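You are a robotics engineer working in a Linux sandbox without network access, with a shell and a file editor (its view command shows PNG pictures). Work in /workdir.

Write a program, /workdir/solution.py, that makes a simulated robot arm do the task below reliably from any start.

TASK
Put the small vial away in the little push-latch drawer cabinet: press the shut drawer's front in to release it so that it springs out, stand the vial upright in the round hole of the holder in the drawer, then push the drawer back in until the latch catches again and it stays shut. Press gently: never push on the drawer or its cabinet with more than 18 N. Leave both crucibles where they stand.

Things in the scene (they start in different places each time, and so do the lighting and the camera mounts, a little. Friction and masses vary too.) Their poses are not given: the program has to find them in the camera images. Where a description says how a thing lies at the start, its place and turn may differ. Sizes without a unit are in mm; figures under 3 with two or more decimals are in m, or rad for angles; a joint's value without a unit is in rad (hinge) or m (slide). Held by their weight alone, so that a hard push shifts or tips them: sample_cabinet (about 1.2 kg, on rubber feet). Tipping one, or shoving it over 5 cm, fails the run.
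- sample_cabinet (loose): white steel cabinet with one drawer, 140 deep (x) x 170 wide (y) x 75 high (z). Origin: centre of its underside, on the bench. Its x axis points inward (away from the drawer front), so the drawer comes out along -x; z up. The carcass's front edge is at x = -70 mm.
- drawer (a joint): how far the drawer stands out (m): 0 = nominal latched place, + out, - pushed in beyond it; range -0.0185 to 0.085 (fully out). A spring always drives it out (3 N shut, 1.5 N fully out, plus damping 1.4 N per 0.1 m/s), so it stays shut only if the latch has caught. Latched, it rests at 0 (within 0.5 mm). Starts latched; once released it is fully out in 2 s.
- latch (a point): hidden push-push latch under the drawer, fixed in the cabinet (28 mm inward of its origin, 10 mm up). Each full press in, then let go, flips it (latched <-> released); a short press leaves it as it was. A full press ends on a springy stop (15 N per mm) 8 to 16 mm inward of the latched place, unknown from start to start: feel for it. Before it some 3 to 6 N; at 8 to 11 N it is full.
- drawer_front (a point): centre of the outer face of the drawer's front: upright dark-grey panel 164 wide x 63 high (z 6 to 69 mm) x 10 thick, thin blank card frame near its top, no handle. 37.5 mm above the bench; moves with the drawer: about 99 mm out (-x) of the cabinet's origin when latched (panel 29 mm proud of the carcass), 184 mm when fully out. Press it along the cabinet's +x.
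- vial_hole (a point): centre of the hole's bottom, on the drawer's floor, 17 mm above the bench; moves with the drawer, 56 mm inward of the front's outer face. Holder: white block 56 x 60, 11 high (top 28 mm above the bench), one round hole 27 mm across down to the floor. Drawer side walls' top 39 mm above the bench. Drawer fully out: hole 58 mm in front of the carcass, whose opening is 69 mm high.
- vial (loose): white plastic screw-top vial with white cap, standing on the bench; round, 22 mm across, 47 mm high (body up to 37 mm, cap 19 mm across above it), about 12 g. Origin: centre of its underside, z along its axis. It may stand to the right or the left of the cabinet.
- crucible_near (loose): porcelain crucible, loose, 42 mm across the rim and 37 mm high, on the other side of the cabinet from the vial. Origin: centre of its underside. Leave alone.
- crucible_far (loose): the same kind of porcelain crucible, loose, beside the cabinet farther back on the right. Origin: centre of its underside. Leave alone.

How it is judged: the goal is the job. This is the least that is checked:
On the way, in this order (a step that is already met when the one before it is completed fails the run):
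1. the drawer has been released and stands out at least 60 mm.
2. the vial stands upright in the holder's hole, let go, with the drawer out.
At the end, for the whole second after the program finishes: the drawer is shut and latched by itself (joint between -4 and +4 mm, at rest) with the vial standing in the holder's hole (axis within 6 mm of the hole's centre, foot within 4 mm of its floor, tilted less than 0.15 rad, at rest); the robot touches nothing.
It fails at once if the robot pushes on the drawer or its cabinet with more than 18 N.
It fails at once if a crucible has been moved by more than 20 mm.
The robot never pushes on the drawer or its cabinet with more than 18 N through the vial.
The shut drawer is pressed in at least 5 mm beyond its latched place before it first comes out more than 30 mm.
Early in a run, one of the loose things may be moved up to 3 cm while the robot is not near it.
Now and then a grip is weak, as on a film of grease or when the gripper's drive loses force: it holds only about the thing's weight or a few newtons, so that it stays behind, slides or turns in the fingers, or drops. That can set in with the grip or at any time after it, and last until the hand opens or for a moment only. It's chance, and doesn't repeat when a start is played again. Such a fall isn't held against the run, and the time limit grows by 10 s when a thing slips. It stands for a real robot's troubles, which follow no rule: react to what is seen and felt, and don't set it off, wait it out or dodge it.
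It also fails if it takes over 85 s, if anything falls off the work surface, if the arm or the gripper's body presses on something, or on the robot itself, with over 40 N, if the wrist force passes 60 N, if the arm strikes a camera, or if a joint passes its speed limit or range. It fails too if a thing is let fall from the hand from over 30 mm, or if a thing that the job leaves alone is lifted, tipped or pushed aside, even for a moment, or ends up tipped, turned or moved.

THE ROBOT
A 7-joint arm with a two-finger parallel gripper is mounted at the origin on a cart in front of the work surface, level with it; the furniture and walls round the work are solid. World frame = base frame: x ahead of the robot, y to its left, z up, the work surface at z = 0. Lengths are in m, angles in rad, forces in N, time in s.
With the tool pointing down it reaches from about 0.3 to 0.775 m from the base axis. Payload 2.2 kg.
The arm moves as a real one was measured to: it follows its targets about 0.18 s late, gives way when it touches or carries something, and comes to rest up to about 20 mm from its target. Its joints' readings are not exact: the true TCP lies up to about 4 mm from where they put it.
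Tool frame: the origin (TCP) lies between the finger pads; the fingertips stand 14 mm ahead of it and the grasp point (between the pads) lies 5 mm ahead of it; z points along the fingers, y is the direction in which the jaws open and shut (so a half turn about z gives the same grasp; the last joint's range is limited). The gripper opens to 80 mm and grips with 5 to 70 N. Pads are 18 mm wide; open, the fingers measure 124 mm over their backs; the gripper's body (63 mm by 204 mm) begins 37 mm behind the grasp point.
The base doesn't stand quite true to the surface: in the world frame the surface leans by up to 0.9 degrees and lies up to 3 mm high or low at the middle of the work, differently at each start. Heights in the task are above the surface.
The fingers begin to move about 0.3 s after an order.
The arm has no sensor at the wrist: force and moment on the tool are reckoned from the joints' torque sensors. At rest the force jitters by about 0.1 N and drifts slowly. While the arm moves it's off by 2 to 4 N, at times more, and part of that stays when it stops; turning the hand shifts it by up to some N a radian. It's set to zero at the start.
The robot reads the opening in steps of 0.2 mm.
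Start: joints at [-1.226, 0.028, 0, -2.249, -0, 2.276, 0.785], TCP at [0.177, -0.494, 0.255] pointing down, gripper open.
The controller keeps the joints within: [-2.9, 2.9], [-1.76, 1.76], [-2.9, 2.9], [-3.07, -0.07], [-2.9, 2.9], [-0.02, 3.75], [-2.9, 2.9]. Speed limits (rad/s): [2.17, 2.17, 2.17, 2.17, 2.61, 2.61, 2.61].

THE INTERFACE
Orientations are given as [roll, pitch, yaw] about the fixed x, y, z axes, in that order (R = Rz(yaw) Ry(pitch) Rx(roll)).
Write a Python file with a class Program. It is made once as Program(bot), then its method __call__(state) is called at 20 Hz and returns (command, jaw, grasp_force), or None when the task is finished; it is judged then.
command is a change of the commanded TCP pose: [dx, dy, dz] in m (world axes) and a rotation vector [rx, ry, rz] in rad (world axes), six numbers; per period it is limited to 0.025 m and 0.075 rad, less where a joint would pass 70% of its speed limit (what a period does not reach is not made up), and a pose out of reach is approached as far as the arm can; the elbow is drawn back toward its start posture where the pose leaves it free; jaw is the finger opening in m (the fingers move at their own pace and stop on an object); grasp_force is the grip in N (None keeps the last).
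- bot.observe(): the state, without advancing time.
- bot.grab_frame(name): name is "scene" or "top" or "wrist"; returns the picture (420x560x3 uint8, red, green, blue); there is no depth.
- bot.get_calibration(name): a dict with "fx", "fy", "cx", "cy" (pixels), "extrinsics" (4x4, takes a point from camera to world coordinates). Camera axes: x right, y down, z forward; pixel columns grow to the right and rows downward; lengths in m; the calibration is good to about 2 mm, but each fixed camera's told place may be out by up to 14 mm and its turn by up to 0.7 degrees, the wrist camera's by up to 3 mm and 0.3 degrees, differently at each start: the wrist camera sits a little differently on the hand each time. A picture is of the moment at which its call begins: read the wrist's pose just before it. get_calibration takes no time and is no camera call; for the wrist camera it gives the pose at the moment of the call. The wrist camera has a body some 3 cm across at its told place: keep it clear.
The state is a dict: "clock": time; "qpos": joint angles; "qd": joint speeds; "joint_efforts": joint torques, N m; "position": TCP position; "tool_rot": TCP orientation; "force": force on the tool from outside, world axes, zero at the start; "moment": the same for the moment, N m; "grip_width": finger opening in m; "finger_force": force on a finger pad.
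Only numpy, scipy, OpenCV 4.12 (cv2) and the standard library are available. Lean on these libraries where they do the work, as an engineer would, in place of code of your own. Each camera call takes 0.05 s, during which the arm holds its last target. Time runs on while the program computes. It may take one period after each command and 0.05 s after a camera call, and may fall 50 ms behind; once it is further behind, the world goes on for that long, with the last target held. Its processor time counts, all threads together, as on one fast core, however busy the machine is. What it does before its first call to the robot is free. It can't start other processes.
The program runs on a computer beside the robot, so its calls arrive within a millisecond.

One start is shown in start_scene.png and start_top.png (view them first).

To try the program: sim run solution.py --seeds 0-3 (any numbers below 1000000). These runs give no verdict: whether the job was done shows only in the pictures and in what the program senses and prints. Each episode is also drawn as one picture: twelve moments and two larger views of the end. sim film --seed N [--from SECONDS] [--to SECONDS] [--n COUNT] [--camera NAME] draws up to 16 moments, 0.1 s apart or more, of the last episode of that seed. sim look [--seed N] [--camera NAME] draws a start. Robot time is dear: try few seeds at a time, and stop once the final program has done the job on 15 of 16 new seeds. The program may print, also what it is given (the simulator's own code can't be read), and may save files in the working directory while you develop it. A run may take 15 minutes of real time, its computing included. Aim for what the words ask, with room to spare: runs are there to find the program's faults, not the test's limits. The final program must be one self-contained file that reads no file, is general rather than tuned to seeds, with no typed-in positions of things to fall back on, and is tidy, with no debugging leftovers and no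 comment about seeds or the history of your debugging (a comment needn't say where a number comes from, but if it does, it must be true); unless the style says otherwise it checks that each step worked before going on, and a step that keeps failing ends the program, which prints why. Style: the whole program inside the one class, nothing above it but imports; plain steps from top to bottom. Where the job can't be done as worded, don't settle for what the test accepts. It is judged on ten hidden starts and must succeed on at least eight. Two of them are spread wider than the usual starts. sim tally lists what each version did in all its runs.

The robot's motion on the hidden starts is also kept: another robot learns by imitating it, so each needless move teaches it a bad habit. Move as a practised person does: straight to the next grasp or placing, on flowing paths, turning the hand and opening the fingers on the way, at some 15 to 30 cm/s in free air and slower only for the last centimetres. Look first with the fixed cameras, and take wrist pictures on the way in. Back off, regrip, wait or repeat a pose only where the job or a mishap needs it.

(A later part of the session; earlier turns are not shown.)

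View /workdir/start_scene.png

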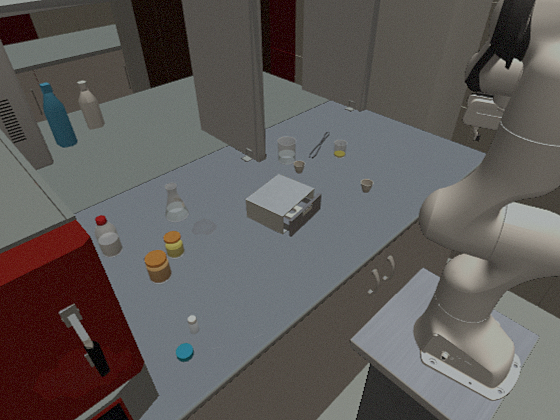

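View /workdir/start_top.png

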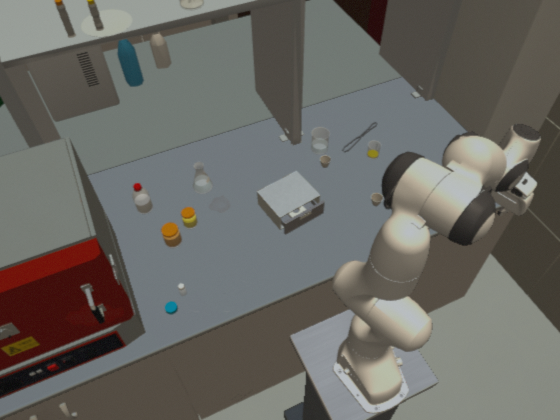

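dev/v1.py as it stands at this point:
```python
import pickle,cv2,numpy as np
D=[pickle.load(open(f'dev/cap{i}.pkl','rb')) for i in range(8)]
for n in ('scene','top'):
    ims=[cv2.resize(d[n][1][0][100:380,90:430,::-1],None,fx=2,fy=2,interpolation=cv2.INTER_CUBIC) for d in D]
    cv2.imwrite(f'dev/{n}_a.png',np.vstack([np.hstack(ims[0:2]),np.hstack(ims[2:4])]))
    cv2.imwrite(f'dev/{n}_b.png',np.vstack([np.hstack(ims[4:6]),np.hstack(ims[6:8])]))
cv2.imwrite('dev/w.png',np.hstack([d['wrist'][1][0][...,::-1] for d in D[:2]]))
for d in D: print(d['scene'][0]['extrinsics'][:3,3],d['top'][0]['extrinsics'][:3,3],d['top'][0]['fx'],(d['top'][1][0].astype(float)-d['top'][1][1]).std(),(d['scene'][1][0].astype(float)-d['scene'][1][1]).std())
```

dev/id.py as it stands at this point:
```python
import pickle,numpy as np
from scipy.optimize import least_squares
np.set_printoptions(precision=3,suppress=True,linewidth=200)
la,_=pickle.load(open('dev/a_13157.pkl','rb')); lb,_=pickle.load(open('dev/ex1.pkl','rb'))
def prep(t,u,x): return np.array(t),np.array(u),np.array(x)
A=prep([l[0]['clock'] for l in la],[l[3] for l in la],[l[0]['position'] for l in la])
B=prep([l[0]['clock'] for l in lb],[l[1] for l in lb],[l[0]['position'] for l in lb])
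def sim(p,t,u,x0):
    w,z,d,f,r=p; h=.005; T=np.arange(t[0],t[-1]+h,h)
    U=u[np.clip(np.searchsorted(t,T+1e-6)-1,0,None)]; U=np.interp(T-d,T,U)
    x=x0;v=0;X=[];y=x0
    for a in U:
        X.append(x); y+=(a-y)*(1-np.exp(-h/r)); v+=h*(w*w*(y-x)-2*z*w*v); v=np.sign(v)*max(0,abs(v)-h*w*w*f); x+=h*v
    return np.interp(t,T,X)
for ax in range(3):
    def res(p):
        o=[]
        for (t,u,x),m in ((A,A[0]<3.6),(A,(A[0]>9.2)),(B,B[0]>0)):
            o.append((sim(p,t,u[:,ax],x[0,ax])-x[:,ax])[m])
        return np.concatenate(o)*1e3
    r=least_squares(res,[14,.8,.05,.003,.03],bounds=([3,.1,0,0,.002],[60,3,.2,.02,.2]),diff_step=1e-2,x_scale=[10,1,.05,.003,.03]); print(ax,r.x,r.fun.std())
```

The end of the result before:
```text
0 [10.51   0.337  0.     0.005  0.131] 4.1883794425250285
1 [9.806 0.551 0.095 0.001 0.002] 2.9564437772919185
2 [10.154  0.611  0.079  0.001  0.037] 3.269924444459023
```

```bash
cd /workdir; cat > dev/id2.py <<'E'
exec(open('dev/id.py').read().split('def sim')[0])
from scipy.optimize import nnls
rows=[];ys=[]
for (t,u,x),m in ((A,A[0]<3.6),(A,A[0]>9.4),(B,B[0]>0)):
    for i in np.where(m)[0]:
        if i<14: continue
        H=lambda tt:u[np.searchsorted(t,tt-.05*np.arange(1,10)+1e-3)-1]
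        d=H(t[i])-H(t[i-2]); rows+=list(d.T); ys+=list(x[i]-x[i-2])
w,_=nnls(np.array(rows),np.array(ys)); print(w,w.sum(),(w*np.arange(1,10)).sum()/w.sum())
E
python3 dev/id2.py
cat > solution.py <<'E'
from collections import deque
from types import SimpleNamespace

import cv2
import numpy as np
from scipy.ndimage import map_coordinates
from scipy.optimize import least_squares
from scipy.spatial.transform import Rotation


class Program:
    """Opens the push-latch drawer, stands the vial in its holder and shuts the drawer again.

    A hand pose is [x, y, z, yaw, lean]; a positive lean tips the fingers toward the wrist camera's side.
    A frame is [x, y, z, yaw]. The steps are generators that yield one command a period.
    """

    # Cabinet and drawer, in the cabinet's frame.
    TOP_HALF = (0.070, 0.085)
    TOP_Z = 0.075
    FRONT_X = -0.099
    TRAVEL = 0.085
    HOLE_X = -0.043
    FLOOR_Z = 0.017
    HOLDER_HALF = (0.028, 0.030)
    HOLDER_Z = 0.028
    # Vial.
    VIAL_HEIGHT = 0.047
    VIAL_RADIUS = 0.011
    CAP_RADIUS = 0.0095
    # Hand.
    GRASP_AHEAD = 0.005
    GRIP_HEIGHT = 0.029
    GRIP_FORCE = 10.0
    JAW_OPEN = 0.048
    PRESS_LEAN = 0.26
    PRESS_Z = 0.046
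    PRESS_REACH = 0.012
    CARRY_Z = 0.125
    FINGER_ROW = 295
    # Motion.
    PERIOD = 0.05
    SPEED = 0.27
    RESPONSE = np.array([0.0, 0.07, 0.19, 0.25, 0.24, 0.16, 0.09])

    def __init__(self, bot):
        cv2.setNumThreads(1)
        self.bot = bot
        self.steps = self.job()

    def __call__(self, state):
        self.state = state
        try:
            return next(self.steps, None)
        except RuntimeError as why:
            print(f"Stopped: {why}")
            return None

    # ------------------------------------------------------------------ the job

    def job(self):
        self.start_servo()
        vial = self.survey()
        yield from self.open_drawer()
        for _ in range(4):
            if (yield from self.pick(vial)) and (yield from self.place()):
                break
            vial = yield from self.recover()
        else:
            raise RuntimeError("the vial could not be put into the holder")
        yield from self.shut_drawer()
        print("Done: the vial is in the holder and the drawer is latched.")

    def survey(self):
        """Finds the cabinet, the vial and the obstacles round them with the fixed cameras."""
        views = [self.look("scene"), self.look("top")]
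        bench = np.array([0.58, 0.0, 0.0, 0.0])
        self.cabinet = np.mean([self.find_cabinet(view, bench, 0.42, np.arange(-0.8, 0.81, 0.08))
                                for view in views], axis=0)
        self.clearance = self.map_obstacles(views)
        return self.spot_vial(views)

    def open_drawer(self):
        yield from self.move(self.at_front(0.028, 0.17), blend=0.015, end_speed=0.12)
        self.cabinet = self.find_cabinet(self.look("wrist"), self.cabinet, 0.22, [0.0])
        yield from self.move(self.at_front(0.024, 0.10), speed=0.2, blend=0.015, end_speed=0.2)
        self.track_cabinet(self.look("wrist"))
        for force in (11.0, 12.5, 13.5):
            yield from self.press(0.0, force)
            if (yield from self.let_go()) > 0.006:
                return
            print("The drawer is still latched.")
        raise RuntimeError("the drawer does not come out")

    def pick(self, foot):
        """Grips the standing vial from above; False if it is not in the hand afterwards."""
        yaw, lean = self.roomiest_grasp(foot)
        self.jaw = self.JAW_OPEN

        def above(height):
            return self.grasp_pose(foot + [0, 0, self.GRIP_HEIGHT + height], yaw, lean)

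        for height, window, speed in ((0.105, 0.075, self.SPEED), (0.045, 0.025, 0.16)):
            yield from self.move(above(height), speed=speed, blend=0.008, end_speed=0.1)
            cap = self.find_cap(self.look("wrist"), foot + [0, 0, self.VIAL_HEIGHT], window)
            if cap is None:
                print("The vial is not where it was expected.")
                return False
            foot = cap - [0, 0, self.VIAL_HEIGHT]
        yield from self.move(above(0.0), speed=0.12)
        yield from self.settle(0.004, 0.8)
        self.jaw = 0.0
        yield from self.close_fingers()
        cap = self.find_cap(self.look("wrist"), foot + [0, 0, self.VIAL_HEIGHT], 0.02)
        if cap is None or not self.holding():
            print("The fingers missed the vial.")
            return False
        self.gripped_cap = self.in_hand(cap)
        return True

    def place(self):
        """Carries the vial to the holder and stands it in the hole; False if it does not end up there."""
        lean = self.target[4]
        lifted = np.r_[self.target[:2], self.CARRY_Z, self.target[3:]]
        yield from self.move(lifted, speed=0.2, blend=0.04, end_speed=0.2, until=self.dropped)
        hole = self.point(self.cabinet, self.HOLE_X - self.TRAVEL, 0, self.FLOOR_Z)
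        yield from self.move(np.r_[hole[:2], self.CARRY_Z, self.cabinet[3], lean],
                             blend=0.008, end_speed=0.05, until=self.dropped)
        for height in (0.045, 0.020):
            if self.dropped():
                print("The vial slipped out of the fingers.")
                return False
            view = self.look("wrist")
            hole = self.find_hole(view)
            foot = self.held_foot(view)
            goal = np.r_[hole - self.rotation(self.target).apply(foot), self.target[3:]]
            yield from self.move(goal + [0, 0, height, 0, 0], speed=0.12, blend=0.003, end_speed=0.06,
                                 until=self.dropped)
        if not (yield from self.insert(goal)):
            return False
        self.jaw = self.JAW_OPEN
        yield from self.wait(1.0, until=lambda: self.state["grip_width"] > 0.027)
        yield from self.move(goal + [0, 0, 0.065, 0, 0], speed=0.18, blend=0.012, end_speed=0.15)
        seat = hole + [0, 0, self.VIAL_HEIGHT]
        cap = self.find_cap(self.look("wrist"), seat, 0.02)
        if cap is None or np.linalg.norm(cap - seat) > 0.007:
            print("The vial does not stand in the hole.")
            return False
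        return True

    def insert(self, goal):
        """Lowers the vial the last two centimetres; False if it meets the rim."""
        yield from self.move(goal + [0, 0, 0.014, 0, 0], speed=0.05, blend=0.001, end_speed=0.04)
        yield from self.wait(0.8, until=lambda: np.linalg.norm(self.state["position"][:2] - goal[:2]) < 0.0015)
        free = self.state["force"][2]

        def blocked():
            return self.state["force"][2] - free > 6.0

        yield from self.move(goal, speed=0.04, until=blocked)
        yield from self.wait(0.8, until=lambda: blocked() or self.state["position"][2] < goal[2] + 0.002)
        return self.state["position"][2] < goal[2] + 0.006

    def recover(self):
        raise RuntimeError("no recovery")
        yield

    def shut_drawer(self):
        out = self.TRAVEL
        self.jaw = 0.0
        yield from self.move(self.at_front(out + 0.022, 0.108), speed=0.22, blend=0.012, end_speed=0.12)
        for force in (11.0, 12.5, 13.5):
            yield from self.press(out, force)
            if abs((yield from self.let_go())) < 0.004:
                yield from self.move(self.target + [0, 0, 0.01, 0, 0])
                yield from self.wait(0.2)
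                return
            print("The latch did not catch.")
            yield from self.move(self.at_front(out + 0.022, 0.108), speed=0.15)
        raise RuntimeError("the drawer does not stay shut")

    def press(self, out, force):
        """Comes down before the drawer, which stands `out`, and pushes it in until the stop is felt."""
        inward = np.array([np.cos(self.cabinet[3]), np.sin(self.cabinet[3]), 0.0])
        front = self.at_front(0.0, self.PRESS_Z)

        def depth():
            return (self.state["position"] - front[:3]) @ inward

        yield from self.move(self.at_front(out + 0.022, self.PRESS_Z), speed=0.16, blend=0.014, end_speed=0.08)
        if out > 0:
            yield from self.move(self.at_front(out - 0.004, self.PRESS_Z), speed=0.07, blend=0.004, end_speed=0.07)
            yield from self.move(self.at_front(0.012, self.PRESS_Z), speed=0.12, blend=0.004, end_speed=0.04)
        spring = 3.5 if out > 0 else 0.0
        readings = deque([-self.state["force"] @ inward], maxlen=4)
        for _ in range(120):
            reading = -self.state["force"] @ inward
            if depth() < -0.004:
                readings.append(reading)
            else:
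                self.yielding = inward
            push = reading - np.mean(readings) + spring
            if push > force or depth() > 0.023:
                break
            aside = front - self.target
            aside[:3] -= inward * (aside[:3] @ inward)
            speed = np.interp(force - push, [1.0, 6.0], [0.012, 0.035])
            self.velocity = np.r_[speed * inward, 0, 0] + 6.0 * aside
            yield from self.step()
        yield from self.wait(0.1)

    def let_go(self):
        """Draws back and up from the drawer's front; returns how far the drawer then stands out."""
        yield from self.move(self.at_front(0.022, self.PRESS_Z + 0.006), speed=0.14, blend=0.012, end_speed=0.14)
        self.yielding = np.zeros(3)
        yield from self.move(self.at_front(0.035, 0.135), speed=0.2, blend=0.012, end_speed=0.12)
        view = self.look("wrist")
        self.track_cabinet(view)
        return self.drawer_out(view)

    # ------------------------------------------------------------------ geometry

    @staticmethod
    def rotation(pose):
        return Rotation.from_euler("xyz", [np.pi, -pose[4], pose[3]])

    @staticmethod
    def point(frame, x, y, z):
        """World position of a point, or of arrays of points, given in a frame."""
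        cos, sin = np.cos(frame[3]), np.sin(frame[3])
        return frame[:3] + np.stack(np.broadcast_arrays(cos * x - sin * y, sin * x + cos * y, z), axis=-1)

    def at_front(self, gap, z):
        """Pressing pose with the fingertips `gap` before the latched drawer's front."""
        position = self.point(self.cabinet, self.FRONT_X - self.PRESS_REACH - gap, 0, z)
        return np.r_[position, self.cabinet[3], self.PRESS_LEAN]

    def grasp_pose(self, grasp_point, yaw, lean):
        pose = np.r_[grasp_point, yaw, lean]
        pose[:3] -= self.rotation(pose).apply([0, 0, self.GRASP_AHEAD])
        return pose

    def in_hand(self, point):
        return Rotation.from_euler("xyz", self.seen["tool_rot"]).inv().apply(point - self.seen["position"])

    def roomiest_grasp(self, foot):
        """Yaw and lean nearest the placing pose that keep the hand and its camera clear of obstacles."""
        along, across = np.meshgrid([-0.0315, 0, 0.0315], np.linspace(-0.102, 0.102, 9))
        body = np.c_[along.ravel(), across.ravel(), np.full(along.size, -0.037)]
        turn = np.linspace(0, 2 * np.pi, 8, endpoint=False)
        camera = np.c_[0.066 + 0.017 * np.cos(turn), 0.013 + 0.017 * np.sin(turn), np.full(8, -0.083)]
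        last_joint_zero = np.pi / 4 + np.arctan2(foot[1], foot[0])
        options = []
        for lean in (0.0, self.PRESS_LEAN):
            for yaw in self.cabinet[3] + np.arange(-2.0, 2.01, 0.1):
                if abs(last_joint_zero - yaw) < 2.65:
                    hand = foot + self.rotation([0, 0, 0, yaw, lean]).apply(np.r_[body, camera])
                    room = min(self.clearance(hand).min(), 0.04)
                    options.append((room - 0.006 * abs(yaw - self.cabinet[3]) - 0.02 * lean, yaw, lean))
        return max(options)[1:]

    # ------------------------------------------------------------------ motion

    def start_servo(self):
        self.target = np.r_[self.state["position"], self.state["tool_rot"][2], 0.0]
        self.velocity = np.zeros(5)
        self.trim = np.zeros(6)
        self.yielding = np.zeros(3)
        self.history = deque([np.r_[self.target, self.trim]] * len(self.RESPONSE), maxlen=len(self.RESPONSE))
        self.sent_position = self.state["position"].copy()
        self.sent_rotation = Rotation.from_euler("xyz", self.state["tool_rot"])
        self.jaw = 0.0

    def step(self):
        """One period: advances the target and trims off the arm's sag and friction, except along `yielding`."""
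        self.target = self.target + self.velocity * self.PERIOD
        expected = self.RESPONSE @ np.array(self.history)
        turned = Rotation.from_euler("xyz", self.state["tool_rot"])
        error = np.r_[expected[:3] - self.state["position"], (self.rotation(expected) * turned.inv()).as_rotvec()]
        change = 0.25 * (error + expected[5:] - self.trim)
        change[:3] -= self.yielding * (self.yielding @ change[:3])
        limit = np.repeat([0.025, 0.08], 3)
        self.trim = np.clip(self.trim + change, -limit, limit)

        shift = self.target[:3] + self.trim[:3] - self.sent_position
        turn = (Rotation.from_rotvec(self.trim[3:]) * self.rotation(self.target) * self.sent_rotation.inv()).as_rotvec()
        shift *= 0.024 / max(np.linalg.norm(shift), 0.024)
        turn *= 0.072 / max(np.linalg.norm(turn), 0.072)
        self.sent_position = self.sent_position + shift
        self.sent_rotation = Rotation.from_rotvec(turn) * self.sent_rotation
        clock = self.state["clock"]
        yield np.r_[shift, turn], self.jaw, self.GRIP_FORCE
        periods = max(1, round((self.state["clock"] - clock) / self.PERIOD))
        self.history.extendleft([np.r_[self.target, self.trim]] * periods)

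    def move(self, goal, speed=SPEED, blend=0.0003, end_speed=0.0, until=lambda: False):
        """Steers the target to `goal`; with `blend` and `end_speed` it flows on into the next move."""
        def length(change):
            return max(np.linalg.norm(change[:3]), 0.24 * np.linalg.norm(change[3:]), 1e-9)

        while (left := length(goal - self.target)) > blend and not until():
            pace = min(speed, np.sqrt(end_speed ** 2 + left), end_speed + 0.01 + left / 0.16, left / self.PERIOD)
            change = (goal - self.target) * pace / left - self.velocity
            self.velocity = self.velocity + change * min(1.0, 1.1 * self.PERIOD / length(change))
            yield from self.step()

    def wait(self, seconds, until=lambda: False):
        for _ in range(round(seconds / self.PERIOD)):
            if until():
                return
            self.velocity = np.zeros(5)
            yield from self.step()

    def settle(self, tolerance, seconds):
        yield from self.wait(seconds, lambda: np.linalg.norm(self.state["position"] - self.target[:3]) < tolerance)

    def close_fingers(self):
        yield from self.wait(1.2, until=lambda: self.state["grip_width"] < 0.024)
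        yield from self.wait(0.1)

    def holding(self):
        return 0.015 < self.state["grip_width"] < 0.026

    def dropped(self):
        return self.state["grip_width"] < 0.015

    # ------------------------------------------------------------------ vision

    def look(self, camera):
        self.seen = self.bot.observe()
        lens = self.bot.get_calibration(camera)
        image = self.bot.grab_frame(camera)
        matrix = np.array([[lens["fx"], 0, lens["cx"]], [0, lens["fy"], lens["cy"]], [0, 0, 1]])
        return SimpleNamespace(
            projection=matrix @ np.linalg.inv(lens["extrinsics"])[:3], eye=lens["extrinsics"][:3, 3],
            colour=image, green=image[..., 1].astype(np.float32),
            last_row=self.FINGER_ROW if camera == "wrist" else image.shape[0])

    @staticmethod
    def project(view, points):
        pixels = points @ view.projection[:, :3].T + view.projection[:, 3]
        return pixels[..., :2] / pixels[..., 2:]

    def plan_view(self, view, image, frame, z, half, cell):
        """The picture laid on the level plane `z` of a frame: columns along its x, rows along its y, 0 if unseen."""
        cells = round(half / cell)
        corner, right, down = self.point(frame, cell * (np.array([0, 1, 0]) - cells),
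                                         cell * (np.array([0, 0, 1]) - cells), z)
        plane = np.vstack([np.c_[right - corner, down - corner, corner], [0, 0, 1]])
        return cv2.warpPerspective(image, view.projection @ plane, (2 * cells + 1,) * 2,
                                   flags=cv2.INTER_LINEAR | cv2.WARP_INVERSE_MAP)

    def best_cell(self, score, frame, z, cell):
        """The highest value of a plan view, and its place in the world."""
        _, best, _, place = cv2.minMaxLoc(score)
        return best, self.point(frame, *(np.array(place) - score.shape[0] // 2) * cell, z)

    def fit_outline(self, view, outline, guess, spread, reaches, last_row):
        """Fits a bright shape's outline to the picture's edges; returns its pose and the share of edge found.

        outline(pose) gives points on the outline and points 1 mm outside them.
        """
        pose, share = np.array(guess, float), 0.0
        smooth = cv2.GaussianBlur(view.green, (0, 0), 0.8)
        for reach in reaches:
            on, outside = (self.project(view, points) for points in outline(pose))
            scale = np.linalg.norm(outside - on, axis=1)
            normal = (outside - on) / scale[:, None]
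            half = max(2.5, 1000 * reach * np.median(scale))
            steps = np.arange(-half, half, 0.5)
            lines = on[:, None] + steps[:, None] * normal[:, None]
            inside = ((lines > 1) & (lines < [smooth.shape[1] - 2, last_row - 2])).all(axis=(1, 2))
            fall = -np.gradient(map_coordinates(smooth, [lines[..., 1], lines[..., 0]], order=1), axis=1)
            peak = fall.max(axis=1, keepdims=True)
            near = np.abs(steps - steps[fall.argmax(axis=1), None]) < 1.2
            weight = np.maximum(fall - 0.5 * peak, 0) * near + 1e-9
            edge = on + normal * (weight @ steps / weight.sum(axis=1))[:, None]
            found = inside & (peak[:, 0] > 1.2)
            if found.sum() < 10:
                return np.array(guess, float), 0.0

            def misfit(trial):
                across = ((self.project(view, outline(trial)[0]) - edge) * normal).sum(axis=1)
                return np.r_[across[found], (trial - guess) / spread]

            fit = least_squares(misfit, pose, loss="soft_l1" if reach > 0.002 else "cauchy", f_scale=0.7,
                                x_scale=spread, max_nfev=8)
            pose, share = fit.x, np.sum(np.abs(fit.fun[:found.sum()]) < 1.2) / inside.sum()
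        return pose, share

    def rectangle(self, half, z):
        along = np.linspace(-0.9, 0.9, 24)
        side = np.ones_like(along)
        x, y = np.r_[-side, side, along, along], np.r_[along, along, -side, side]
        return lambda frame: (self.point(frame, half[0] * x, half[1] * y, z),
                              self.point(frame, half[0] * x + 0.001 * np.trunc(x), half[1] * y + 0.001 * np.trunc(y), z))

    def find_cabinet(self, view, around, half, turns):
        """Searches for the cabinet's white top and returns the cabinet's frame."""
        cell, found = 0.004, []
        inner = tuple(2 * round(side / cell) + 1 for side in self.TOP_HALF)
        outer = (inner[0] + 8, inner[1] + 8)
        for turn in turns:
            frame = around + [0, 0, 0, turn]
            plan = self.plan_view(view, view.green[:view.last_row], frame, self.TOP_Z, half, cell)
            white = np.clip((plan / np.median(plan[::3, ::3][plan[::3, ::3] > 0]) - 1.14) / 0.1, -1, 1) * (plan > 0)
            score = 3 * cv2.boxFilter(white, -1, inner, normalize=False) - 2 * cv2.boxFilter(white, -1, outer, normalize=False)
            best, place = self.best_cell(score, frame, 0.0, cell)
            found.append((best, *place, frame[3]))
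        spread = np.array([0.02, 0.02, 0.002, 0.1])
        frame, share = self.fit_outline(view, self.rectangle(self.TOP_HALF, self.TOP_Z), np.array(max(found)[1:]),
                                        spread, (0.012, 0.006, 0.002), view.last_row)
        if share < 0.4:
            raise RuntimeError("the cabinet cannot be found")
        return frame

    def track_cabinet(self, view):
        frame, share = self.fit_outline(view, self.rectangle(self.TOP_HALF, self.TOP_Z), self.cabinet,
                                        np.array([0.005, 0.005, 0.001, 0.03]), (0.008, 0.003, 0.001), view.last_row)
        if share > 0.5:
            self.cabinet = frame

    def drawer_out(self, view):
        """How far the drawer stands out, from the front edge of the white holder on its floor."""
        cell, half = 0.001, 0.18
        plan = self.plan_view(view, view.green[:view.last_row], self.cabinet, self.HOLDER_Z, half, cell)
        axis = (np.arange(len(plan)) - len(plan) // 2) * cell
        holder, floor = (plan[(np.abs(axis) > low) & (np.abs(axis) < high)] for low, high in ((0.018, 0.027), (0.035, 0.044)))
        contrast = (np.median(holder, axis=0) - np.median(floor, axis=0)) * (floor.min(axis=0) > 0)
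        rise = np.correlate(np.clip(contrast, 0, None), np.repeat([-1, 0, 1], [4, 1, 4]), "same")
        out = self.HOLE_X - self.HOLDER_HALF[0] - axis
        return out[np.argmax(rise * (out > -0.006) * (out < self.TRAVEL + 0.006))]

    def find_hole(self, view):
        """The centre of the hole's bottom in the open drawer."""
        self.track_cabinet(view)
        guess = np.r_[self.point(self.cabinet, self.HOLE_X - self.TRAVEL, 0, 0), self.cabinet[3]]
        frame, share = self.fit_outline(view, self.rectangle(self.HOLDER_HALF, self.HOLDER_Z), guess,
                                        np.array([0.005, 0.005, 0.002, 0.02]), (0.008, 0.003, 0.001), view.last_row)
        if share < 0.5:
            raise RuntimeError("the holder is not seen where the open drawer should have it")
        return self.point(frame, 0, 0, self.FLOOR_Z)

    def find_cap(self, view, around, window, heights=(0.0,)):
        """The centre of the top of an upright vial's cap near a point in a wrist picture, or None."""
        cell, frame = 0.001, np.r_[around, 0.0]
        radius = np.hypot(*np.mgrid[-13:14, -13:14]) * cell
        disc = (radius < 0.8 * self.CAP_RADIUS).astype(np.uint8)
        ring = ((radius > 1.1 * self.CAP_RADIUS) & (radius < 1.35 * self.CAP_RADIUS)).astype(np.float32)
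        found = []
        for z in heights:
            plan = self.plan_view(view, view.green, frame, z, window + 0.013, cell)
            score = cv2.erode(plan, disc) - np.maximum(cv2.filter2D(plan, -1, ring / ring.sum()), np.median(view.green[::8, ::8]))
            best, place = self.best_cell(score[13:-13, 13:-13], frame, z, cell)
            found.append((best, *place))
        turn = np.linspace(0, 2 * np.pi, 48, endpoint=False)
        spokes = np.c_[np.cos(turn), np.sin(turn), np.zeros(48)]
        cap, share = self.fit_outline(
            view, lambda centre: (centre + self.CAP_RADIUS * spokes, centre + (self.CAP_RADIUS + 0.001) * spokes),
            np.array(max(found)[1:]), np.full(3, 0.01), (0.003, 0.0015, 0.001), len(view.green))
        return cap if share > 0.7 and max(found)[0] > 0 else None

    def held_foot(self, view):
        """Where the held vial's foot is in the tool frame, allowing for a slide or a turn between the pads."""
        hand = Rotation.from_euler("xyz", self.seen["tool_rot"])
        down = self.rotation(self.target).inv().apply([0, 0, -1])
        cap = self.find_cap(view, self.seen["position"] + hand.apply(self.gripped_cap), 0.012, (0.0, -0.008, -0.016))
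        moved = np.zeros(3) if cap is None else self.in_hand(cap) - self.gripped_cap
        slid = moved @ down
        swung = (moved - slid * down) * [1, 0, 1]
        lever = (self.GRIP_HEIGHT + slid) / max(self.VIAL_HEIGHT - self.GRIP_HEIGHT - slid, 0.015)
        return self.gripped_cap + (self.VIAL_HEIGHT + slid) * down - lever * swung * (abs(slid) < 0.003)

    def spot_vial(self, views):
        """The foot of the standing vial, from the small white spot of its cap in the fixed cameras."""
        cell, frame = 0.0025, np.array([0.5, 0.0, 0.0, 0.0])
        ring = cv2.circle(np.zeros((17, 17), np.uint8), (8, 8), 7, 1)
        scores = []
        for view in views:
            plan = self.plan_view(view, view.colour, frame, self.VIAL_HEIGHT, 0.56, cell)
            plan = cv2.GaussianBlur(np.minimum(plan[..., 0], np.minimum(plan[..., 1], plan[..., 2])).astype(np.float32), (0, 0), 1.3)
            plan /= np.median(plan[100:-100:4, 150:-100:4])
            scores.append(plan - np.maximum(cv2.dilate(plan, ring), 1.0))
        y, x = (np.indices(plan.shape) - len(plan) // 2) * cell + frame[1::-1, None, None]
        sideways = (y - self.cabinet[1]) * np.cos(self.cabinet[3]) - (x - self.cabinet[0]) * np.sin(self.cabinet[3])
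        allowed = (np.hypot(x, y) < 0.82) & (x > 0.28) & (np.abs(sideways) > self.TOP_HALF[1] + 0.035)
        scores = [np.maximum(score, 0) * allowed for score in scores]
        near = np.ones((29, 29), np.uint8)
        agreed = [score + 0.5 * np.minimum(score, cv2.dilate(other, near)) for score, other in (scores, scores[::-1])]
        spots = sorted((self.best_cell(score, frame, 0.0, cell) for score in agreed), key=lambda spot: -spot[0])
        if spots[0][0] < 0.15:
            raise RuntimeError("the vial cannot be found")
        return np.mean([place for _, place in spots if np.linalg.norm(place - spots[0][1]) < 0.05], axis=0)

    def map_obstacles(self, views):
        """Returns a function that gives points' level distance from whatever stands as high as the hand's body."""
        cell, frame = 0.005, np.array([0.5, 0.0, 0.0, 0.0])
        blocked = True
        for view in views:
            plan = cv2.blur(self.plan_view(view, view.colour, frame, 0.06, 0.7, cell), (2, 2)).astype(np.float32)
            bench = np.median(plan[70:-70:2, 100:-80:2], axis=(0, 1))
            blocked = blocked & (np.abs(plan / bench - 1).max(axis=2) > 0.2)
        blocked = cv2.morphologyEx(blocked.astype(np.uint8), cv2.MORPH_OPEN, np.ones((5, 5), np.uint8))
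        origin = frame[:2] - len(blocked) // 2 * cell
        front, back = self.FRONT_X - self.TRAVEL, self.TOP_HALF[0]
        corners = self.point(self.cabinet, np.array([front, front, back, back]), self.TOP_HALF[1] * np.array([-1, 1, 1, -1]), 0)
        cv2.fillConvexPoly(blocked, np.round((corners[:, :2] - origin) / cell).astype(np.int32), 1)
        distance = cell * (cv2.distanceTransform(1 - blocked, cv2.DIST_L2, 5) - cv2.distanceTransform(blocked, cv2.DIST_L2, 5))
        return lambda points: map_coordinates(distance, ((points[:, :2] - origin) / cell).T[::-1], order=1, mode="nearest")
E
cat > dev/off.py <<'E'
import sys,pickle,time,numpy as np,cv2
sys.path.insert(0,'/workdir')
np.set_printoptions(precision=4,suppress=True,linewidth=200)
from solution import Program
class Bot:
    def set(s,st,fr): s.st=st; s.fr=fr
    def observe(s): return s.st
    def get_calibration(s,n): return s.fr[n][0]
    def grab_frame(s,n): return s.fr[n][1]
bot=Bot(); P=Program(bot)
_f=P.fit_outline
def f(*a):
    r=_f(*a); P.share=r[1]; return r
P.fit_outline=f
def view(p): bot.set(p[1],{p[0]:(p[2],p[3])}); return P.look(p[0])
E
cat > dev/t1.py <<'E'
exec(open('dev/off.py').read())
ims=[]
for i in range(8):
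    d=pickle.load(open(f'dev/cap{i}.pkl','rb')); bot.set(d['st'],{n:(d[n][0],d[n][1][0]) for n in('scene','top')})
    t=time.process_time(); v=P.survey(); t=time.process_time()-t; t2=time.process_time();g=P.roomiest_grasp(v);t2=time.process_time()-t2
    print(P.cabinet,P.share,v,np.array(g),round(t,3),round(t2,3))
    X,Y=np.meshgrid(np.arange(.9,.2,-.0025),np.arange(.65,-.65,-.0025),indexing='ij'); c=P.clearance(np.c_[X.ravel(),Y.ravel()]).reshape(X.shape)
    im=cv2.cvtColor(np.clip(c*3000+(c>0)*80,0,255).astype('u1'),cv2.COLOR_GRAY2BGR)
    for h in v+P.rotation([0,0,0,*g]).apply([[0,0,0],[.0315,.102,-.037],[-.0315,.102,-.037],[.0315,-.102,-.037],[-.0315,-.102,-.037],[.083,.013,-.083]]): cv2.circle(im,(int((.65-h[1])/.0025),int((.9-h[0])/.0025)),3,(0,0,255),-1)
    ims.append(im)
cv2.imwrite('dev/r.png',np.vstack([np.hstack(ims[i:i+2]) for i in range(0,8,2)]))
log,pics=pickle.load(open('dev/a_13157.pkl','rb'))
P.cabinet=np.array([.604,-.144,0,.05]); W=[view(p) for p in pics[2:]]
t=time.process_time();P.cabinet=P.find_cabinet(W[0],P.cabinet,.22,[0.]);print(P.cabinet,P.share,time.process_time()-t)
for i in (0,1,2,4,5):
    t=time.process_time();P.track_cabinet(W[i]);print(i,P.cabinet,P.share,P.drawer_out(W[i]),time.process_time()-t)
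for r in (.0095,.009,.0085):
  P.CAP_RADIUS=r
  for i in (6,7,8,9):
    t=time.process_time();print(r,P.find_cap(W[i],np.array([.58,-.39,.047]),.05),P.share,W[i].eye,time.process_time()-t)
for i in (11,12,13):
    t=time.process_time();h=P.find_hole(W[i]);print(h,P.share,P.cabinet,P.point(P.cabinet,-.128,0,.017),time.process_time()-t)
E
python3 dev/t1.py
```

View /workdir/dev/r.png

```text
[0.    0.    0.    0.257 0.27  0.227 0.133 0.094 0.024] 1.0047619843051578 5.610587533049025
[ 0.6032 -0.1422  0.0006  0.0465] 1.0 [ 0.6025 -0.39    0.    ] [0.0465 0.    ] 0.13 0.002
[ 0.6088  0.0718 -0.0099 -0.2538] 1.0 [0.495 0.425 0.   ] [-1.0538  0.    ] 0.05 0.001
[ 0.5725  0.108  -0.0193  0.2645] 1.0 [0.4337 0.46   0.    ] [-1.0355  0.    ] 0.052 0.002
[ 0.6659  0.0453 -0.0042 -0.3065] 1.0 [ 0.4337 -0.2888  0.    ] [-0.3065  0.    ] 0.048 0.002
[ 0.6662 -0.0269 -0.0072 -0.1403] 1.0 [ 0.4213 -0.2525  0.    ] [-0.1403  0.    ] 0.049 0.002
[ 0.6959 -0.0647  0.     -0.0796] 1.0 [0.5225 0.3063 0.    ] [0.1204 0.26  ] 0.049 0.002
[ 0.6839 -0.0015 -0.0144 -0.2621] 1.0 [ 0.5088 -0.3925  0.    ] [-0.2621  0.    ] 0.049 0.002
[ 0.5551  0.0663 -0.0046 -0.1718] 1.0 [0.39   0.3375 0.    ] [-0.1718  0.    ] 0.047 0.001
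[ 0.6015 -0.1599 -0.      0.0228] 0.8461538461538461 0.008663435999999969
0 [ 0.6015 -0.1599 -0.      0.0229] 0.8148148148148148 -0.000999999999999987 0.006139018000000052
1 [ 0.6016 -0.1599 -0.0001  0.0241] 0.5789473684210527 0.031000000000000014 0.0069190470000000115
2 [ 0.6016 -0.1599 -0.      0.0242] 1.0 0.02700000000000001 0.006382598000000073
4 [ 0.602  -0.1599 -0.      0.0255] 1.0 0.01100000000000001 0.007120086999999886
5 [ 0.6014 -0.1599 -0.0001  0.0237] 0.5365853658536586 0.017 0.006711627000000053
0.0095 [ 0.5686 -0.3929  0.0275] 1.0 [ 0.6297 -0.3468  0.2151] 0.004658529000000078
0.0095 [ 0.5674 -0.3875  0.032 ] 1.0 [ 0.6523 -0.3931  0.1659] 0.004373428000000068
0.0095 [ 0.5687 -0.3858  0.0347] 1.0 [ 0.6421 -0.4002  0.1328] 0.004575838000000054
0.0095 [ 0.5684 -0.3869  0.0353] 0.7708333333333334 [ 0.6465 -0.4021  0.1248] 0.005326508000000008
0.009 [ 0.5718 -0.3905  0.0373] 1.0 [ 0.6297 -0.3468  0.2151] 0.004418508000000099
0.009 [ 0.5718 -0.3878  0.0391] 1.0 [ 0.6523 -0.3931  0.1659] 0.004567227999999979
0.009 [ 0.5726 -0.3866  0.0398] 1.0 [ 0.6421 -0.4002  0.1328] 0.004323548999999982
0.009 [ 0.5726 -0.3878  0.0401] 0.8541666666666666 [ 0.6465 -0.4021  0.1248] 0.005332297999999902
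0.0085 [ 0.575  -0.3881  0.0471] 1.0 [ 0.6297 -0.3468  0.2151] 0.004426158000000013
0.0085 [ 0.5763 -0.388   0.0461] 1.0 [ 0.6523 -0.3931  0.1659] 0.00469691800000005
0.0085 [ 0.5764 -0.3873  0.045 ] 1.0 [ 0.6421 -0.4002  0.1328] 0.004796417999999969
0.0085 [ 0.5767 -0.3886  0.0448] 0.7916666666666666 [ 0.6465 -0.4021  0.1248] 0.005526697999999941
Traceback (most recent call last):
  File "/workdir/dev/t1.py", line 22, in <module>
    t=time.process_time();h=P.find_hole(W[i]);print(h,P.share,P.cabinet,P.point(P.cabinet,-.128,0,.017),time.process_time()-t)
                            ~~~~~~~~~~~^^^^^^
  File "/workdir/solution.py", line 441, in find_hole
    raise RuntimeError("the holder is not seen where the open drawer should have it")
RuntimeError: the holder is not seen where the open drawer should have it
```

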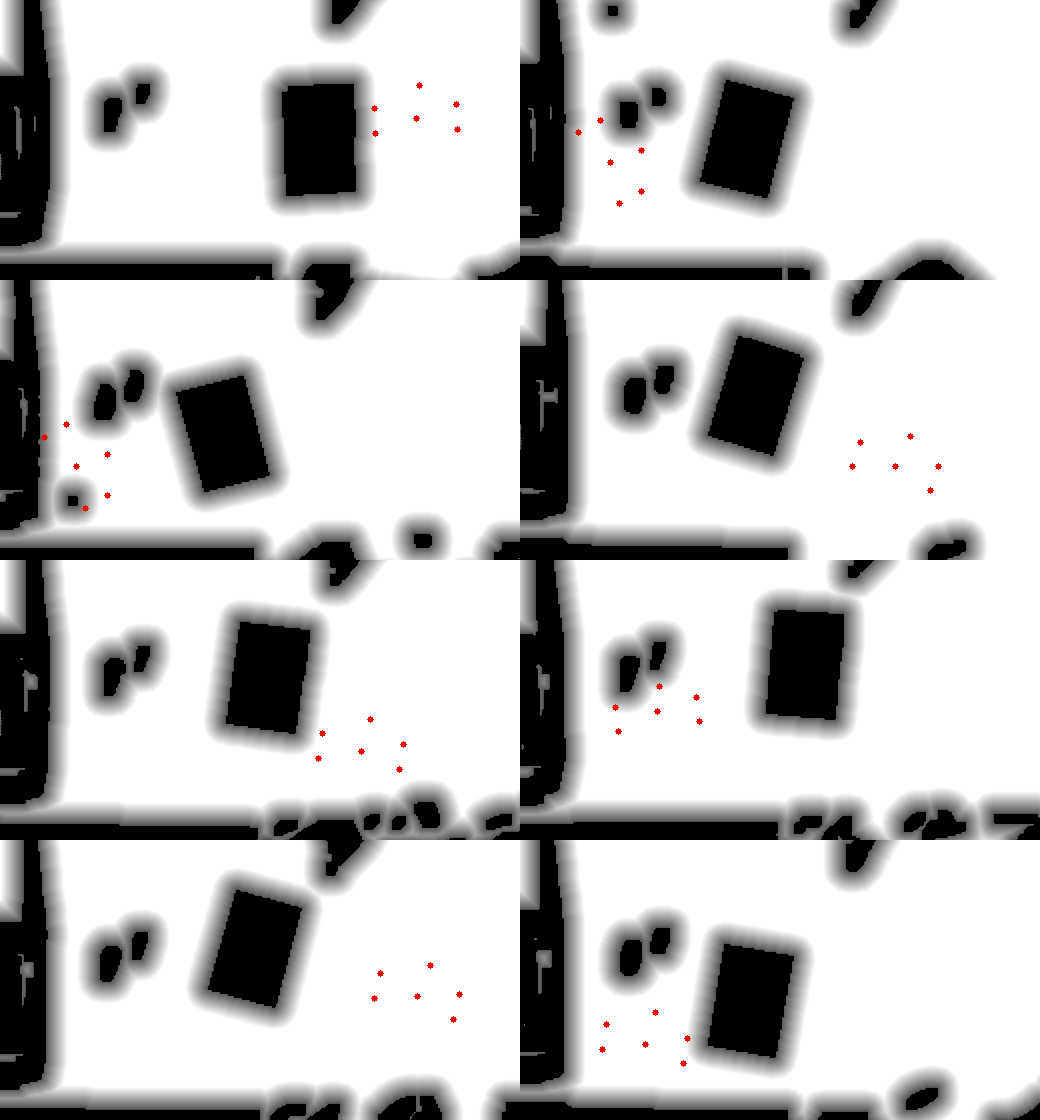

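```bash
cd /workdir; cat > dev/t2.py <<'E'
exec(open('dev/off.py').read())
log,pics=pickle.load(open('dev/a_13157.pkl','rb'))
P.cabinet=np.array([.6015,-.16,0,.024]); W=[view(p) for p in pics[2:]]
o=[]
for i in (1,2,5,11,12,13):
    p=P.plan_view(W[i],W[i].colour[...,::-1].copy(),np.r_[P.point(P.cabinet,-.128 if i>10 else -.09,0,0),.024],.028 if i>10 else .075,.05 if i>10 else .1,.0002 if i>10 else .0004)
    if i>10:
        cv2.rectangle(p,(250-140,250-150),(250+140,250+150),(0,0,255)); cv2.circle(p,(250,250),67,(0,0,255))
    else: cv2.rectangle(p,(300,250-212),(600,250+212),(0,0,255))
    o.append(p)
cv2.imwrite('dev/r.png',np.vstack([np.hstack(o[:3]),np.hstack(o[3:])]))
for i in (1,5,13):
  print(W[i].colour[40,280],W[i].colour[170,130])
print(W[13].colour[200,320],W[13].colour[160,320])
E
python3 dev/t2.py
cat > dev/cl.py <<'E'
import numpy as np
from collections import deque
def run(Rsp,al,p,ref):
    w,z,d,f,r,b=p;h=.005;x=v=y=0;U=[0]*40;tr=0;H=deque([(0,0)]*len(Rsp),maxlen=len(Rsp));X=[]
    for t in ref:
        e=Rsp@np.array(H); tr+=al*(e[0]-x+e[1]-tr); H.appendleft((t,tr)); X.append(x)
        for _ in range(10):
            U.append(t+tr); a=U[-1-int(d/h)]+b; y+=(a-y)*(1-np.exp(-h/r)); v+=h*(w*w*(y-x)-2*z*w*v); v=np.sign(v)*max(0,abs(v)-h*w*w*f); x+=h*v
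    return np.array(X)
def mk(D,sp):
    x=v=0;o=[]
    while D-x>3e-4:
        l=D-x;pc=min(sp,l**.5,.01+l/.16,l/.05);v+=np.clip(pc-v,-.055,.055);x+=v*.05;o.append(x)
    return o
np.set_printoptions(precision=1,suppress=True,linewidth=200)
for Rsp in ([0,.07,.19,.25,.24,.16,.09],[0,.05,.25,.3,.27,.13],[0,.1,.3,.35,.25]):
  for al in (.2,.35):
    print(Rsp,al)
    for p in ([10.5,.34,0,.005,.13,0],[9.8,.55,.095,.0015,.002,.002],[10.1,.61,.08,.002,.037,0]):
      s=''
      for D,sp in((.3,.27),(.03,.1)):
        r=mk(D,sp);X=run(np.array(Rsp),al,p,r+[D]*30); s+=str((X[len(r)::3]-D)*1e3)
      print('   ',s)
E
python3 dev/cl.py
```

View /workdir/dev/r.png

```text
[166 168 156] [118 120 121]
[165 166 157] [65 62 65]
[153 153 144] [131 127 130]
[170 172 163] [132 133 134]
[0, 0.07, 0.19, 0.25, 0.24, 0.16, 0.09] 0.2
    [-5.2 -3.3 -2.5 -1.   0.1  0.2  0.2  0.2  0.2  0.2][-7.3  0.   0.5  0.5  0.5  0.5  0.5  0.5  0.5  0.5]
    [-0.1  1.2  0.8  0.4  0.1  0.1  0.   0.   0.   0. ][-3.6  2.9  3.2  2.5  1.5  0.6  0.2  0.1  0.1  0.1]
    [ 4.1  6.4  5.9  4.1  2.   0.6  0.  -0.  -0.  -0. ][-7.7  1.1  3.2  3.2  3.2  2.9  1.9  0.8  0.2 -0. ]
[0, 0.07, 0.19, 0.25, 0.24, 0.16, 0.09] 0.35
    [-5.1 -3.4 -2.2 -0.2  0.7  0.7  0.7  0.7  0.7  0.7][-6.4  1.3  1.6  1.6  1.6  1.6  1.6  1.6  1.6  1.6]
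    [-0.2  0.7 -0.1 -0.4 -0.4 -0.4 -0.4 -0.4 -0.4 -0.4][-3.3  3.2  3.1  1.7  0.3 -0.2 -0.2 -0.2 -0.2 -0.2]
    [ 3.2  5.2  4.3  2.1  0.2 -0.5 -0.6 -0.6 -0.6 -0.6][-7.1  2.5  4.3  4.2  3.   1.1 -0.2 -0.5 -0.5 -0.5]
[0, 0.05, 0.25, 0.3, 0.27, 0.13] 0.2
    [-1.3 -0.2 -0.2 -0.1  0.2  0.3  0.3  0.3  0.3  0.3][-7.   0.9  1.5  1.5  1.5  1.5  1.5  1.5  1.5  1.5]
    [ 3.7  4.5  2.8  1.   0.1 -0.1 -0.1 -0.1 -0.1 -0.1][-3.3  3.7  4.1  3.3  1.8  0.6  0.1  0.   0.   0. ]
    [ 8.1  9.8  8.2  4.8  1.7  0.  -0.4 -0.4 -0.4 -0.4][-7.5  1.9  4.3  4.3  4.2  3.   1.5  0.4 -0.1 -0.2]
[0, 0.05, 0.25, 0.3, 0.27, 0.13] 0.35
    [-1.3 -0.6 -0.6 -0.2  0.3  0.4  0.4  0.4  0.4  0.4][-5.8  2.5  2.9  2.9  2.9  2.9  2.9  2.9  2.2  0.6]
    [ 3.3  3.6  1.2 -0.6 -0.9 -0.9 -0.9 -0.9 -0.9 -0.9][-2.8  4.4  4.3  2.3  0.2 -0.6 -0.6 -0.6 -0.6 -0.6]
    [ 6.6  8.   5.6  1.8 -0.8 -1.3 -1.3 -1.3 -1.3 -1.3][-6.7  3.6  5.8  5.3  3.1  0.6 -0.8 -0.9 -0.9 -0.9]
[0, 0.1, 0.3, 0.35, 0.25] 0.2
    [3.5 4.  4.  4.  4.  4.  4.  4.  3.  1.2][-6.2  2.3  3.   3.   3.   3.   3.   3.   3.   3. ]
    [ 8.4  8.2  4.7  1.3 -0.4 -0.5 -0.5 -0.5 -0.5 -0.5][-2.7  5.   5.5  4.1  1.9  0.3 -0.2 -0.2 -0.2 -0.2]
    [13.1 13.8 10.2  4.9  0.8 -1.  -1.1 -1.1 -1.1 -1.1][-7.   3.2  5.9  5.9  5.   2.9  0.9 -0.2 -0.5 -0.5]
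[0, 0.1, 0.3, 0.35, 0.25] 0.35
    [ 3.3  3.4  3.4  3.4  3.4  3.4  3.1  1.3 -0.4 -0.7][-4.7  4.5  4.9  4.9  4.9  4.5  2.1 -0.4 -1.  -1. ]
    [ 7.6  6.6  1.9 -1.6 -2.2 -2.2 -1.9 -1.   0.   0.4][-1.9  6.3  6.   2.8 -0.4 -1.5 -1.5 -1.5 -1.5 -1. ]
    [10.3 10.7  6.4  0.8 -2.4 -2.8 -2.8 -2.7 -1.7 -0.3][-5.9  5.5  7.9  6.6  2.9 -0.6 -1.9 -1.9 -1.9 -1.9]
```

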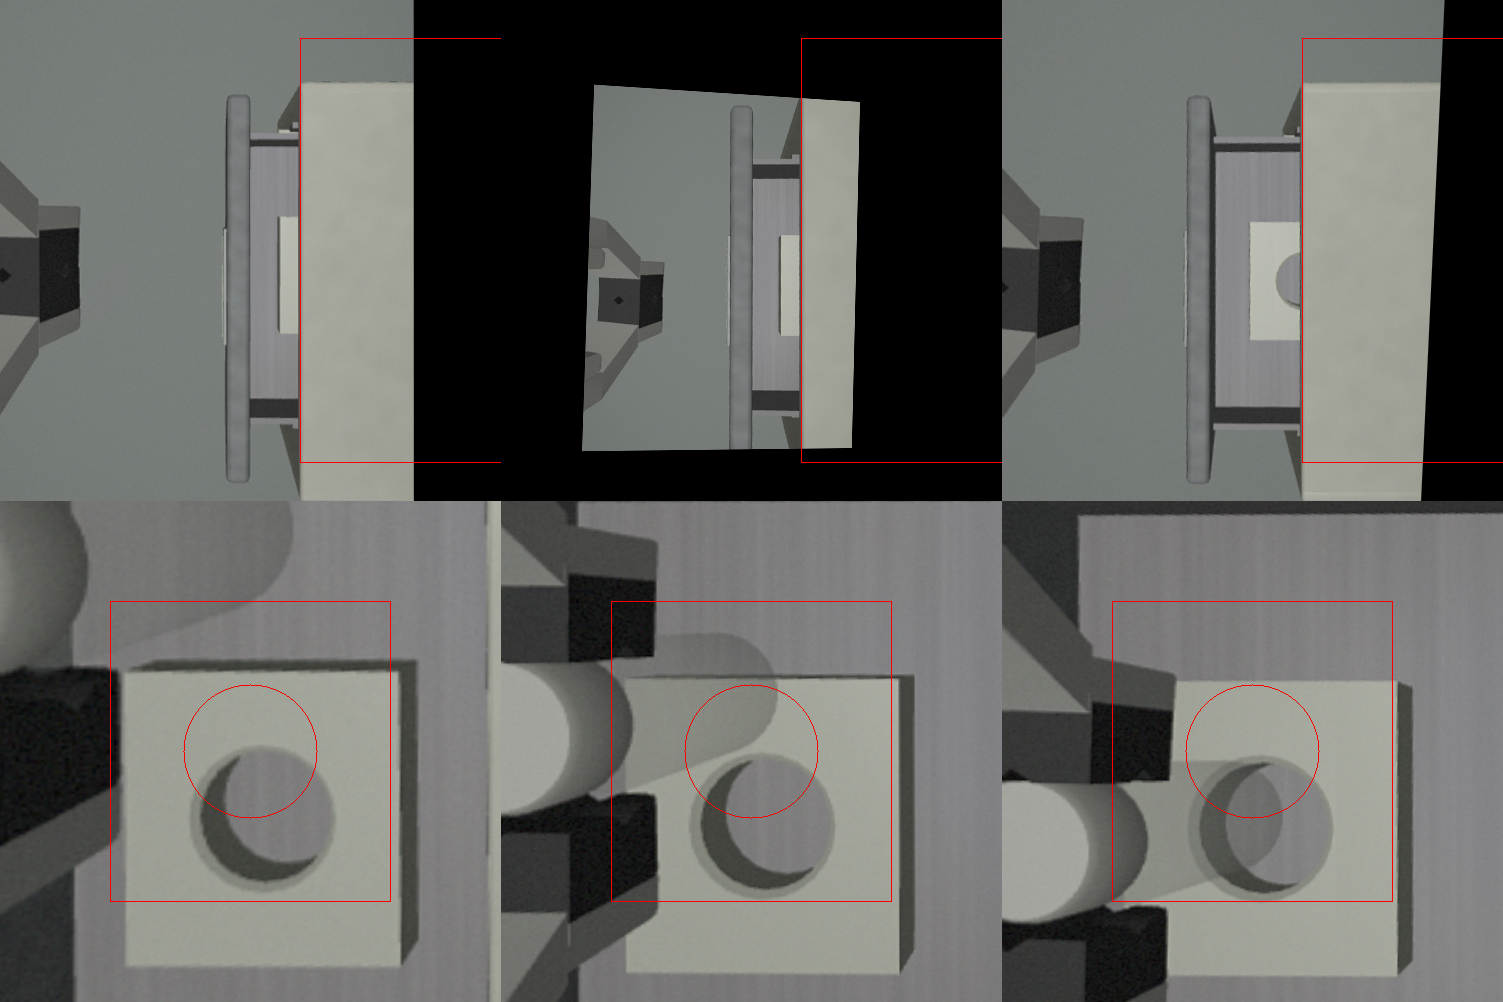

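```bash
cd /workdir; cat > dev/ed.py <<'E'
import re
def sub(a,b,f='/workdir/solution.py'):
    s=open(f).read(); assert s.count(a)==1,(s.count(a),a); open(f,'w').write(s.replace(a,b))
def meth(name,new,f='/workdir/solution.py'):
    s=open(f).read(); m=re.search(r'    def %s\(.*?(?=\n    (def |@|# ---)|\Z)'%name,s,re.S); assert m,name
    open(f,'w').write(s[:m.start()]+new.strip('\n')+'\n'*bool(new.strip())+s[m.end()+(not new.strip()):])
E
cat > dev/e1.py <<'E'
from ed import *
sub("CAP_RADIUS = 0.0095","CAP_RADIUS = 0.0086  # of its flat top")
meth('find_cabinet','''
    def find_cabinet(self, view, around, half, turns, height_spread):
        """Searches for the outline of the cabinet's white top and returns the cabinet's frame."""
        cell, found = 0.004, []
        deep, wide = (round(side / cell) for side in self.TOP_HALF)
        for turn in turns:
            frame = around + [0, 0, 0, turn]
            plan = self.plan_view(view, view.green[:view.last_row], frame, self.TOP_Z, half, cell)
            sample = plan[::3, ::3]
            white = cv2.GaussianBlur(np.clip(plan / np.median(sample[sample > 0]), 1.05, 1.35), (5, 5), 1.0)
            seen = cv2.erode((plan > 0).astype(np.float32), np.ones((7, 7)))
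            along = cv2.boxFilter(cv2.Sobel(white, -1, 1, 0) * seen, -1, (1, 2 * wide + 1), normalize=False)
            across = cv2.boxFilter(cv2.Sobel(white, -1, 0, 1) * seen, -1, (2 * deep + 1, 1), normalize=False)
            score = (np.roll(along, deep, 1) - np.roll(along, -deep, 1)
                     + np.roll(across, wide, 0) - np.roll(across, -wide, 0))
            best, place = self.best_cell(score[30:-30, 30:-30], frame, 0.0, cell)
            found.append((best, *place, frame[3]))
        frame, share = self.fit_outline(view, self.rectangle(self.TOP_HALF, self.TOP_Z), np.array(max(found)[1:]),
                                        [0.02, 0.02, height_spread, 0.1], (0.012, 0.006, 0.002), view.last_row)
        if share < 0.4:
            raise RuntimeError("the cabinet cannot be found")
        return frame
''')
sub("0.42, np.arange(-0.8, 0.81, 0.08))","0.5, np.arange(-0.8, 0.81, 0.1), 1e-5)")
sub("self.cabinet, 0.22, [0.0])","self.cabinet, 0.2, [0.0], 0.002)")
sub('''        rise = np.correlate(np.clip(contrast, 0, None), np.repeat([-1, 0, 1], [4, 1, 4]), "same")
''','''        block = minimum_filter1d(np.clip(contrast, 0, None), 5)
        rise = np.roll(block, -3) - np.roll(block, -1)
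''')
sub("import map_coordinates","import map_coordinates, minimum_filter1d")
meth('map_obstacles','''
    def map_obstacles(self, views):
        """Returns a function that rates the room which points of the hand have from things standing on the bench."""
        cell, frame = 0.005, np.array([0.5, 0.0, 0.0, 0.0])
        blocked = True
        for view in views:
            plan = cv2.blur(self.plan_view(view, view.colour, frame, 0.06, 0.7, cell), (2, 2)).astype(np.float32)
            bench = np.median(plan[70:-70:2, 100:-80:2], axis=(0, 1))
            blocked = blocked & (np.abs(plan / bench - 1).max(axis=2) > 0.2)
        blocked = cv2.morphologyEx(blocked.astype(np.uint8), cv2.MORPH_CLOSE, np.ones((3, 3), np.uint8))
        origin = frame[:2] - len(blocked) // 2 * cell
        ends = np.repeat([self.FRONT_X - self.TRAVEL, self.TOP_HALF[0]], 2)
        corners = self.point(self.cabinet, ends, self.TOP_HALF[1] * np.array([-1, 1, 1, -1]), 0)
        cv2.fillConvexPoly(blocked, np.round((corners[:, :2] - origin) / cell).astype(np.int32), 1)
        large, small = (
            cell * (cv2.distanceTransform(1 - mask, cv2.DIST_L2, 5) - cv2.distanceTransform(mask, cv2.DIST_L2, 5))
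            for mask in (cv2.morphologyEx(blocked, cv2.MORPH_OPEN, np.ones((size, size))) for size in (17, 7)))

        def room(points):
            cells = ((points[:, :2] - origin) / cell).T[::-1]
            gaps = [map_coordinates(distance, cells, order=1, mode="nearest").min() for distance in (large, small)]
            return min(gaps[0], 0.04) + 0.5 * min(gaps[1], 0.025)

        return room
''')
sub("self.clearance = self","self.room = self")
sub('''                    room = min(self.clearance(hand).min(), 0.04)
                    options.append((room - 0.006''','''                    options.append((self.room(hand) - 0.006''')
E
cd dev; python3 e1.py; cd ..
python3 - <<'E'
s=open('dev/t1.py').read()
a=s.index("    X,Y=");b=s.index("log,pics")
s=s[:a]+s[b:]
s=s.replace(".22,[0.]",".2,[0.],.002").replace("(.0095,.009,.0085)","(.0086,)").replace("np.array(g),","np.array(g),P.room(v+P.rotation([0,0,0,*g]).apply([[.0315,.102,-.037],[-.0315,.102,-.037],[.0315,-.102,-.037],[-.0315,-.102,-.037],[.083,.013,-.083]])),")
open('dev/t1.py','w').write(s)
E
python3 dev/t1.py
```

```text
[ 0.6039 -0.1429  0.      0.0412] 1.0 [ 0.6025 -0.39    0.    ] [0.0412 0.    ] 0.052500000000000005 0.093 0.003
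[ 0.5991  0.0781 -0.     -0.2591] 1.0 [0.495 0.425 0.   ] [-1.0591  0.    ] 0.052500000000000005 0.068 0.002
[ 0.5579  0.1157 -0.      0.2732] 1.0 [0.4337 0.46   0.    ] [1.1732 0.26  ] 0.052500000000000005 0.061 0.002
[ 0.6616  0.0482 -0.     -0.3063] 1.0 [ 0.4337 -0.2888  0.    ] [-0.3063  0.    ] 0.052500000000000005 0.06 0.002
[ 0.6607 -0.0249 -0.     -0.1374] 1.0 [ 0.4213 -0.2525  0.    ] [-0.1374  0.    ] 0.052500000000000005 0.06 0.002
[ 0.6965 -0.0653  0.     -0.0808] 1.0 [0.5225 0.3063 0.    ] [-0.0808  0.    ] 0.052500000000000005 0.059 0.002
[ 0.6721  0.0034 -0.     -0.2642] 0.96875 [ 0.5088 -0.3925  0.    ] [-0.2642  0.    ] 0.052500000000000005 0.061 0.002
[ 0.5506  0.0697 -0.     -0.1719] 1.0 [0.39   0.3375 0.    ] [-0.1719  0.    ] 0.052500000000000005 0.062 0.002
[ 0.6012 -0.1442 -0.0001  0.0228] 1.0 0.008872647000000011
0 [ 0.6012 -0.1441 -0.0001  0.0228] 1.0 1.3877787807814457e-17 0.005767787999999996
1 [ 0.6016 -0.1427 -0.0025  0.0255] 1.0 1.3877787807814457e-17 0.007695827000000044
2 [ 0.6018 -0.1427 -0.0025  0.0243] 1.0 1.3877787807814457e-17 0.007450316999999984
4 [ 0.602  -0.1427 -0.0025  0.0253] 1.0 0.010000000000000009 0.0071966069999997995
5 [ 0.6014 -0.1429 -0.0026  0.0245] 1.0 0.018000000000000002 0.006931496999999842
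0.0086 [ 0.5743 -0.3886  0.0452] 1.0 [ 0.6297 -0.3468  0.2151] 0.0055478979999998845
0.0086 [ 0.5754 -0.388   0.0447] 1.0 [ 0.6523 -0.3931  0.1659] 0.005095117999999843
0.0086 [ 0.5757 -0.3872  0.0439] 1.0 [ 0.6421 -0.4002  0.1328] 0.005307877999999988
0.0086 [ 0.5758 -0.3884  0.0438] 0.8333333333333334 [ 0.6465 -0.4021  0.1248] 0.006256168000000173
[ 0.474  -0.1483  0.0138] 1.0 [ 0.6023 -0.1447 -0.0027  0.0215] [ 0.4743 -0.1474  0.0143] 0.013795844000000113
[ 0.4739 -0.1473  0.0143] 1.0 [ 0.6019 -0.1445 -0.0037  0.0226] [ 0.4739 -0.1474  0.0133] 0.015066204000000027
[ 0.4735 -0.1474  0.0148] 1.0 [ 0.6011 -0.1446 -0.0045  0.0236] [ 0.4731 -0.1477  0.0125] 0.014891785000000102
```

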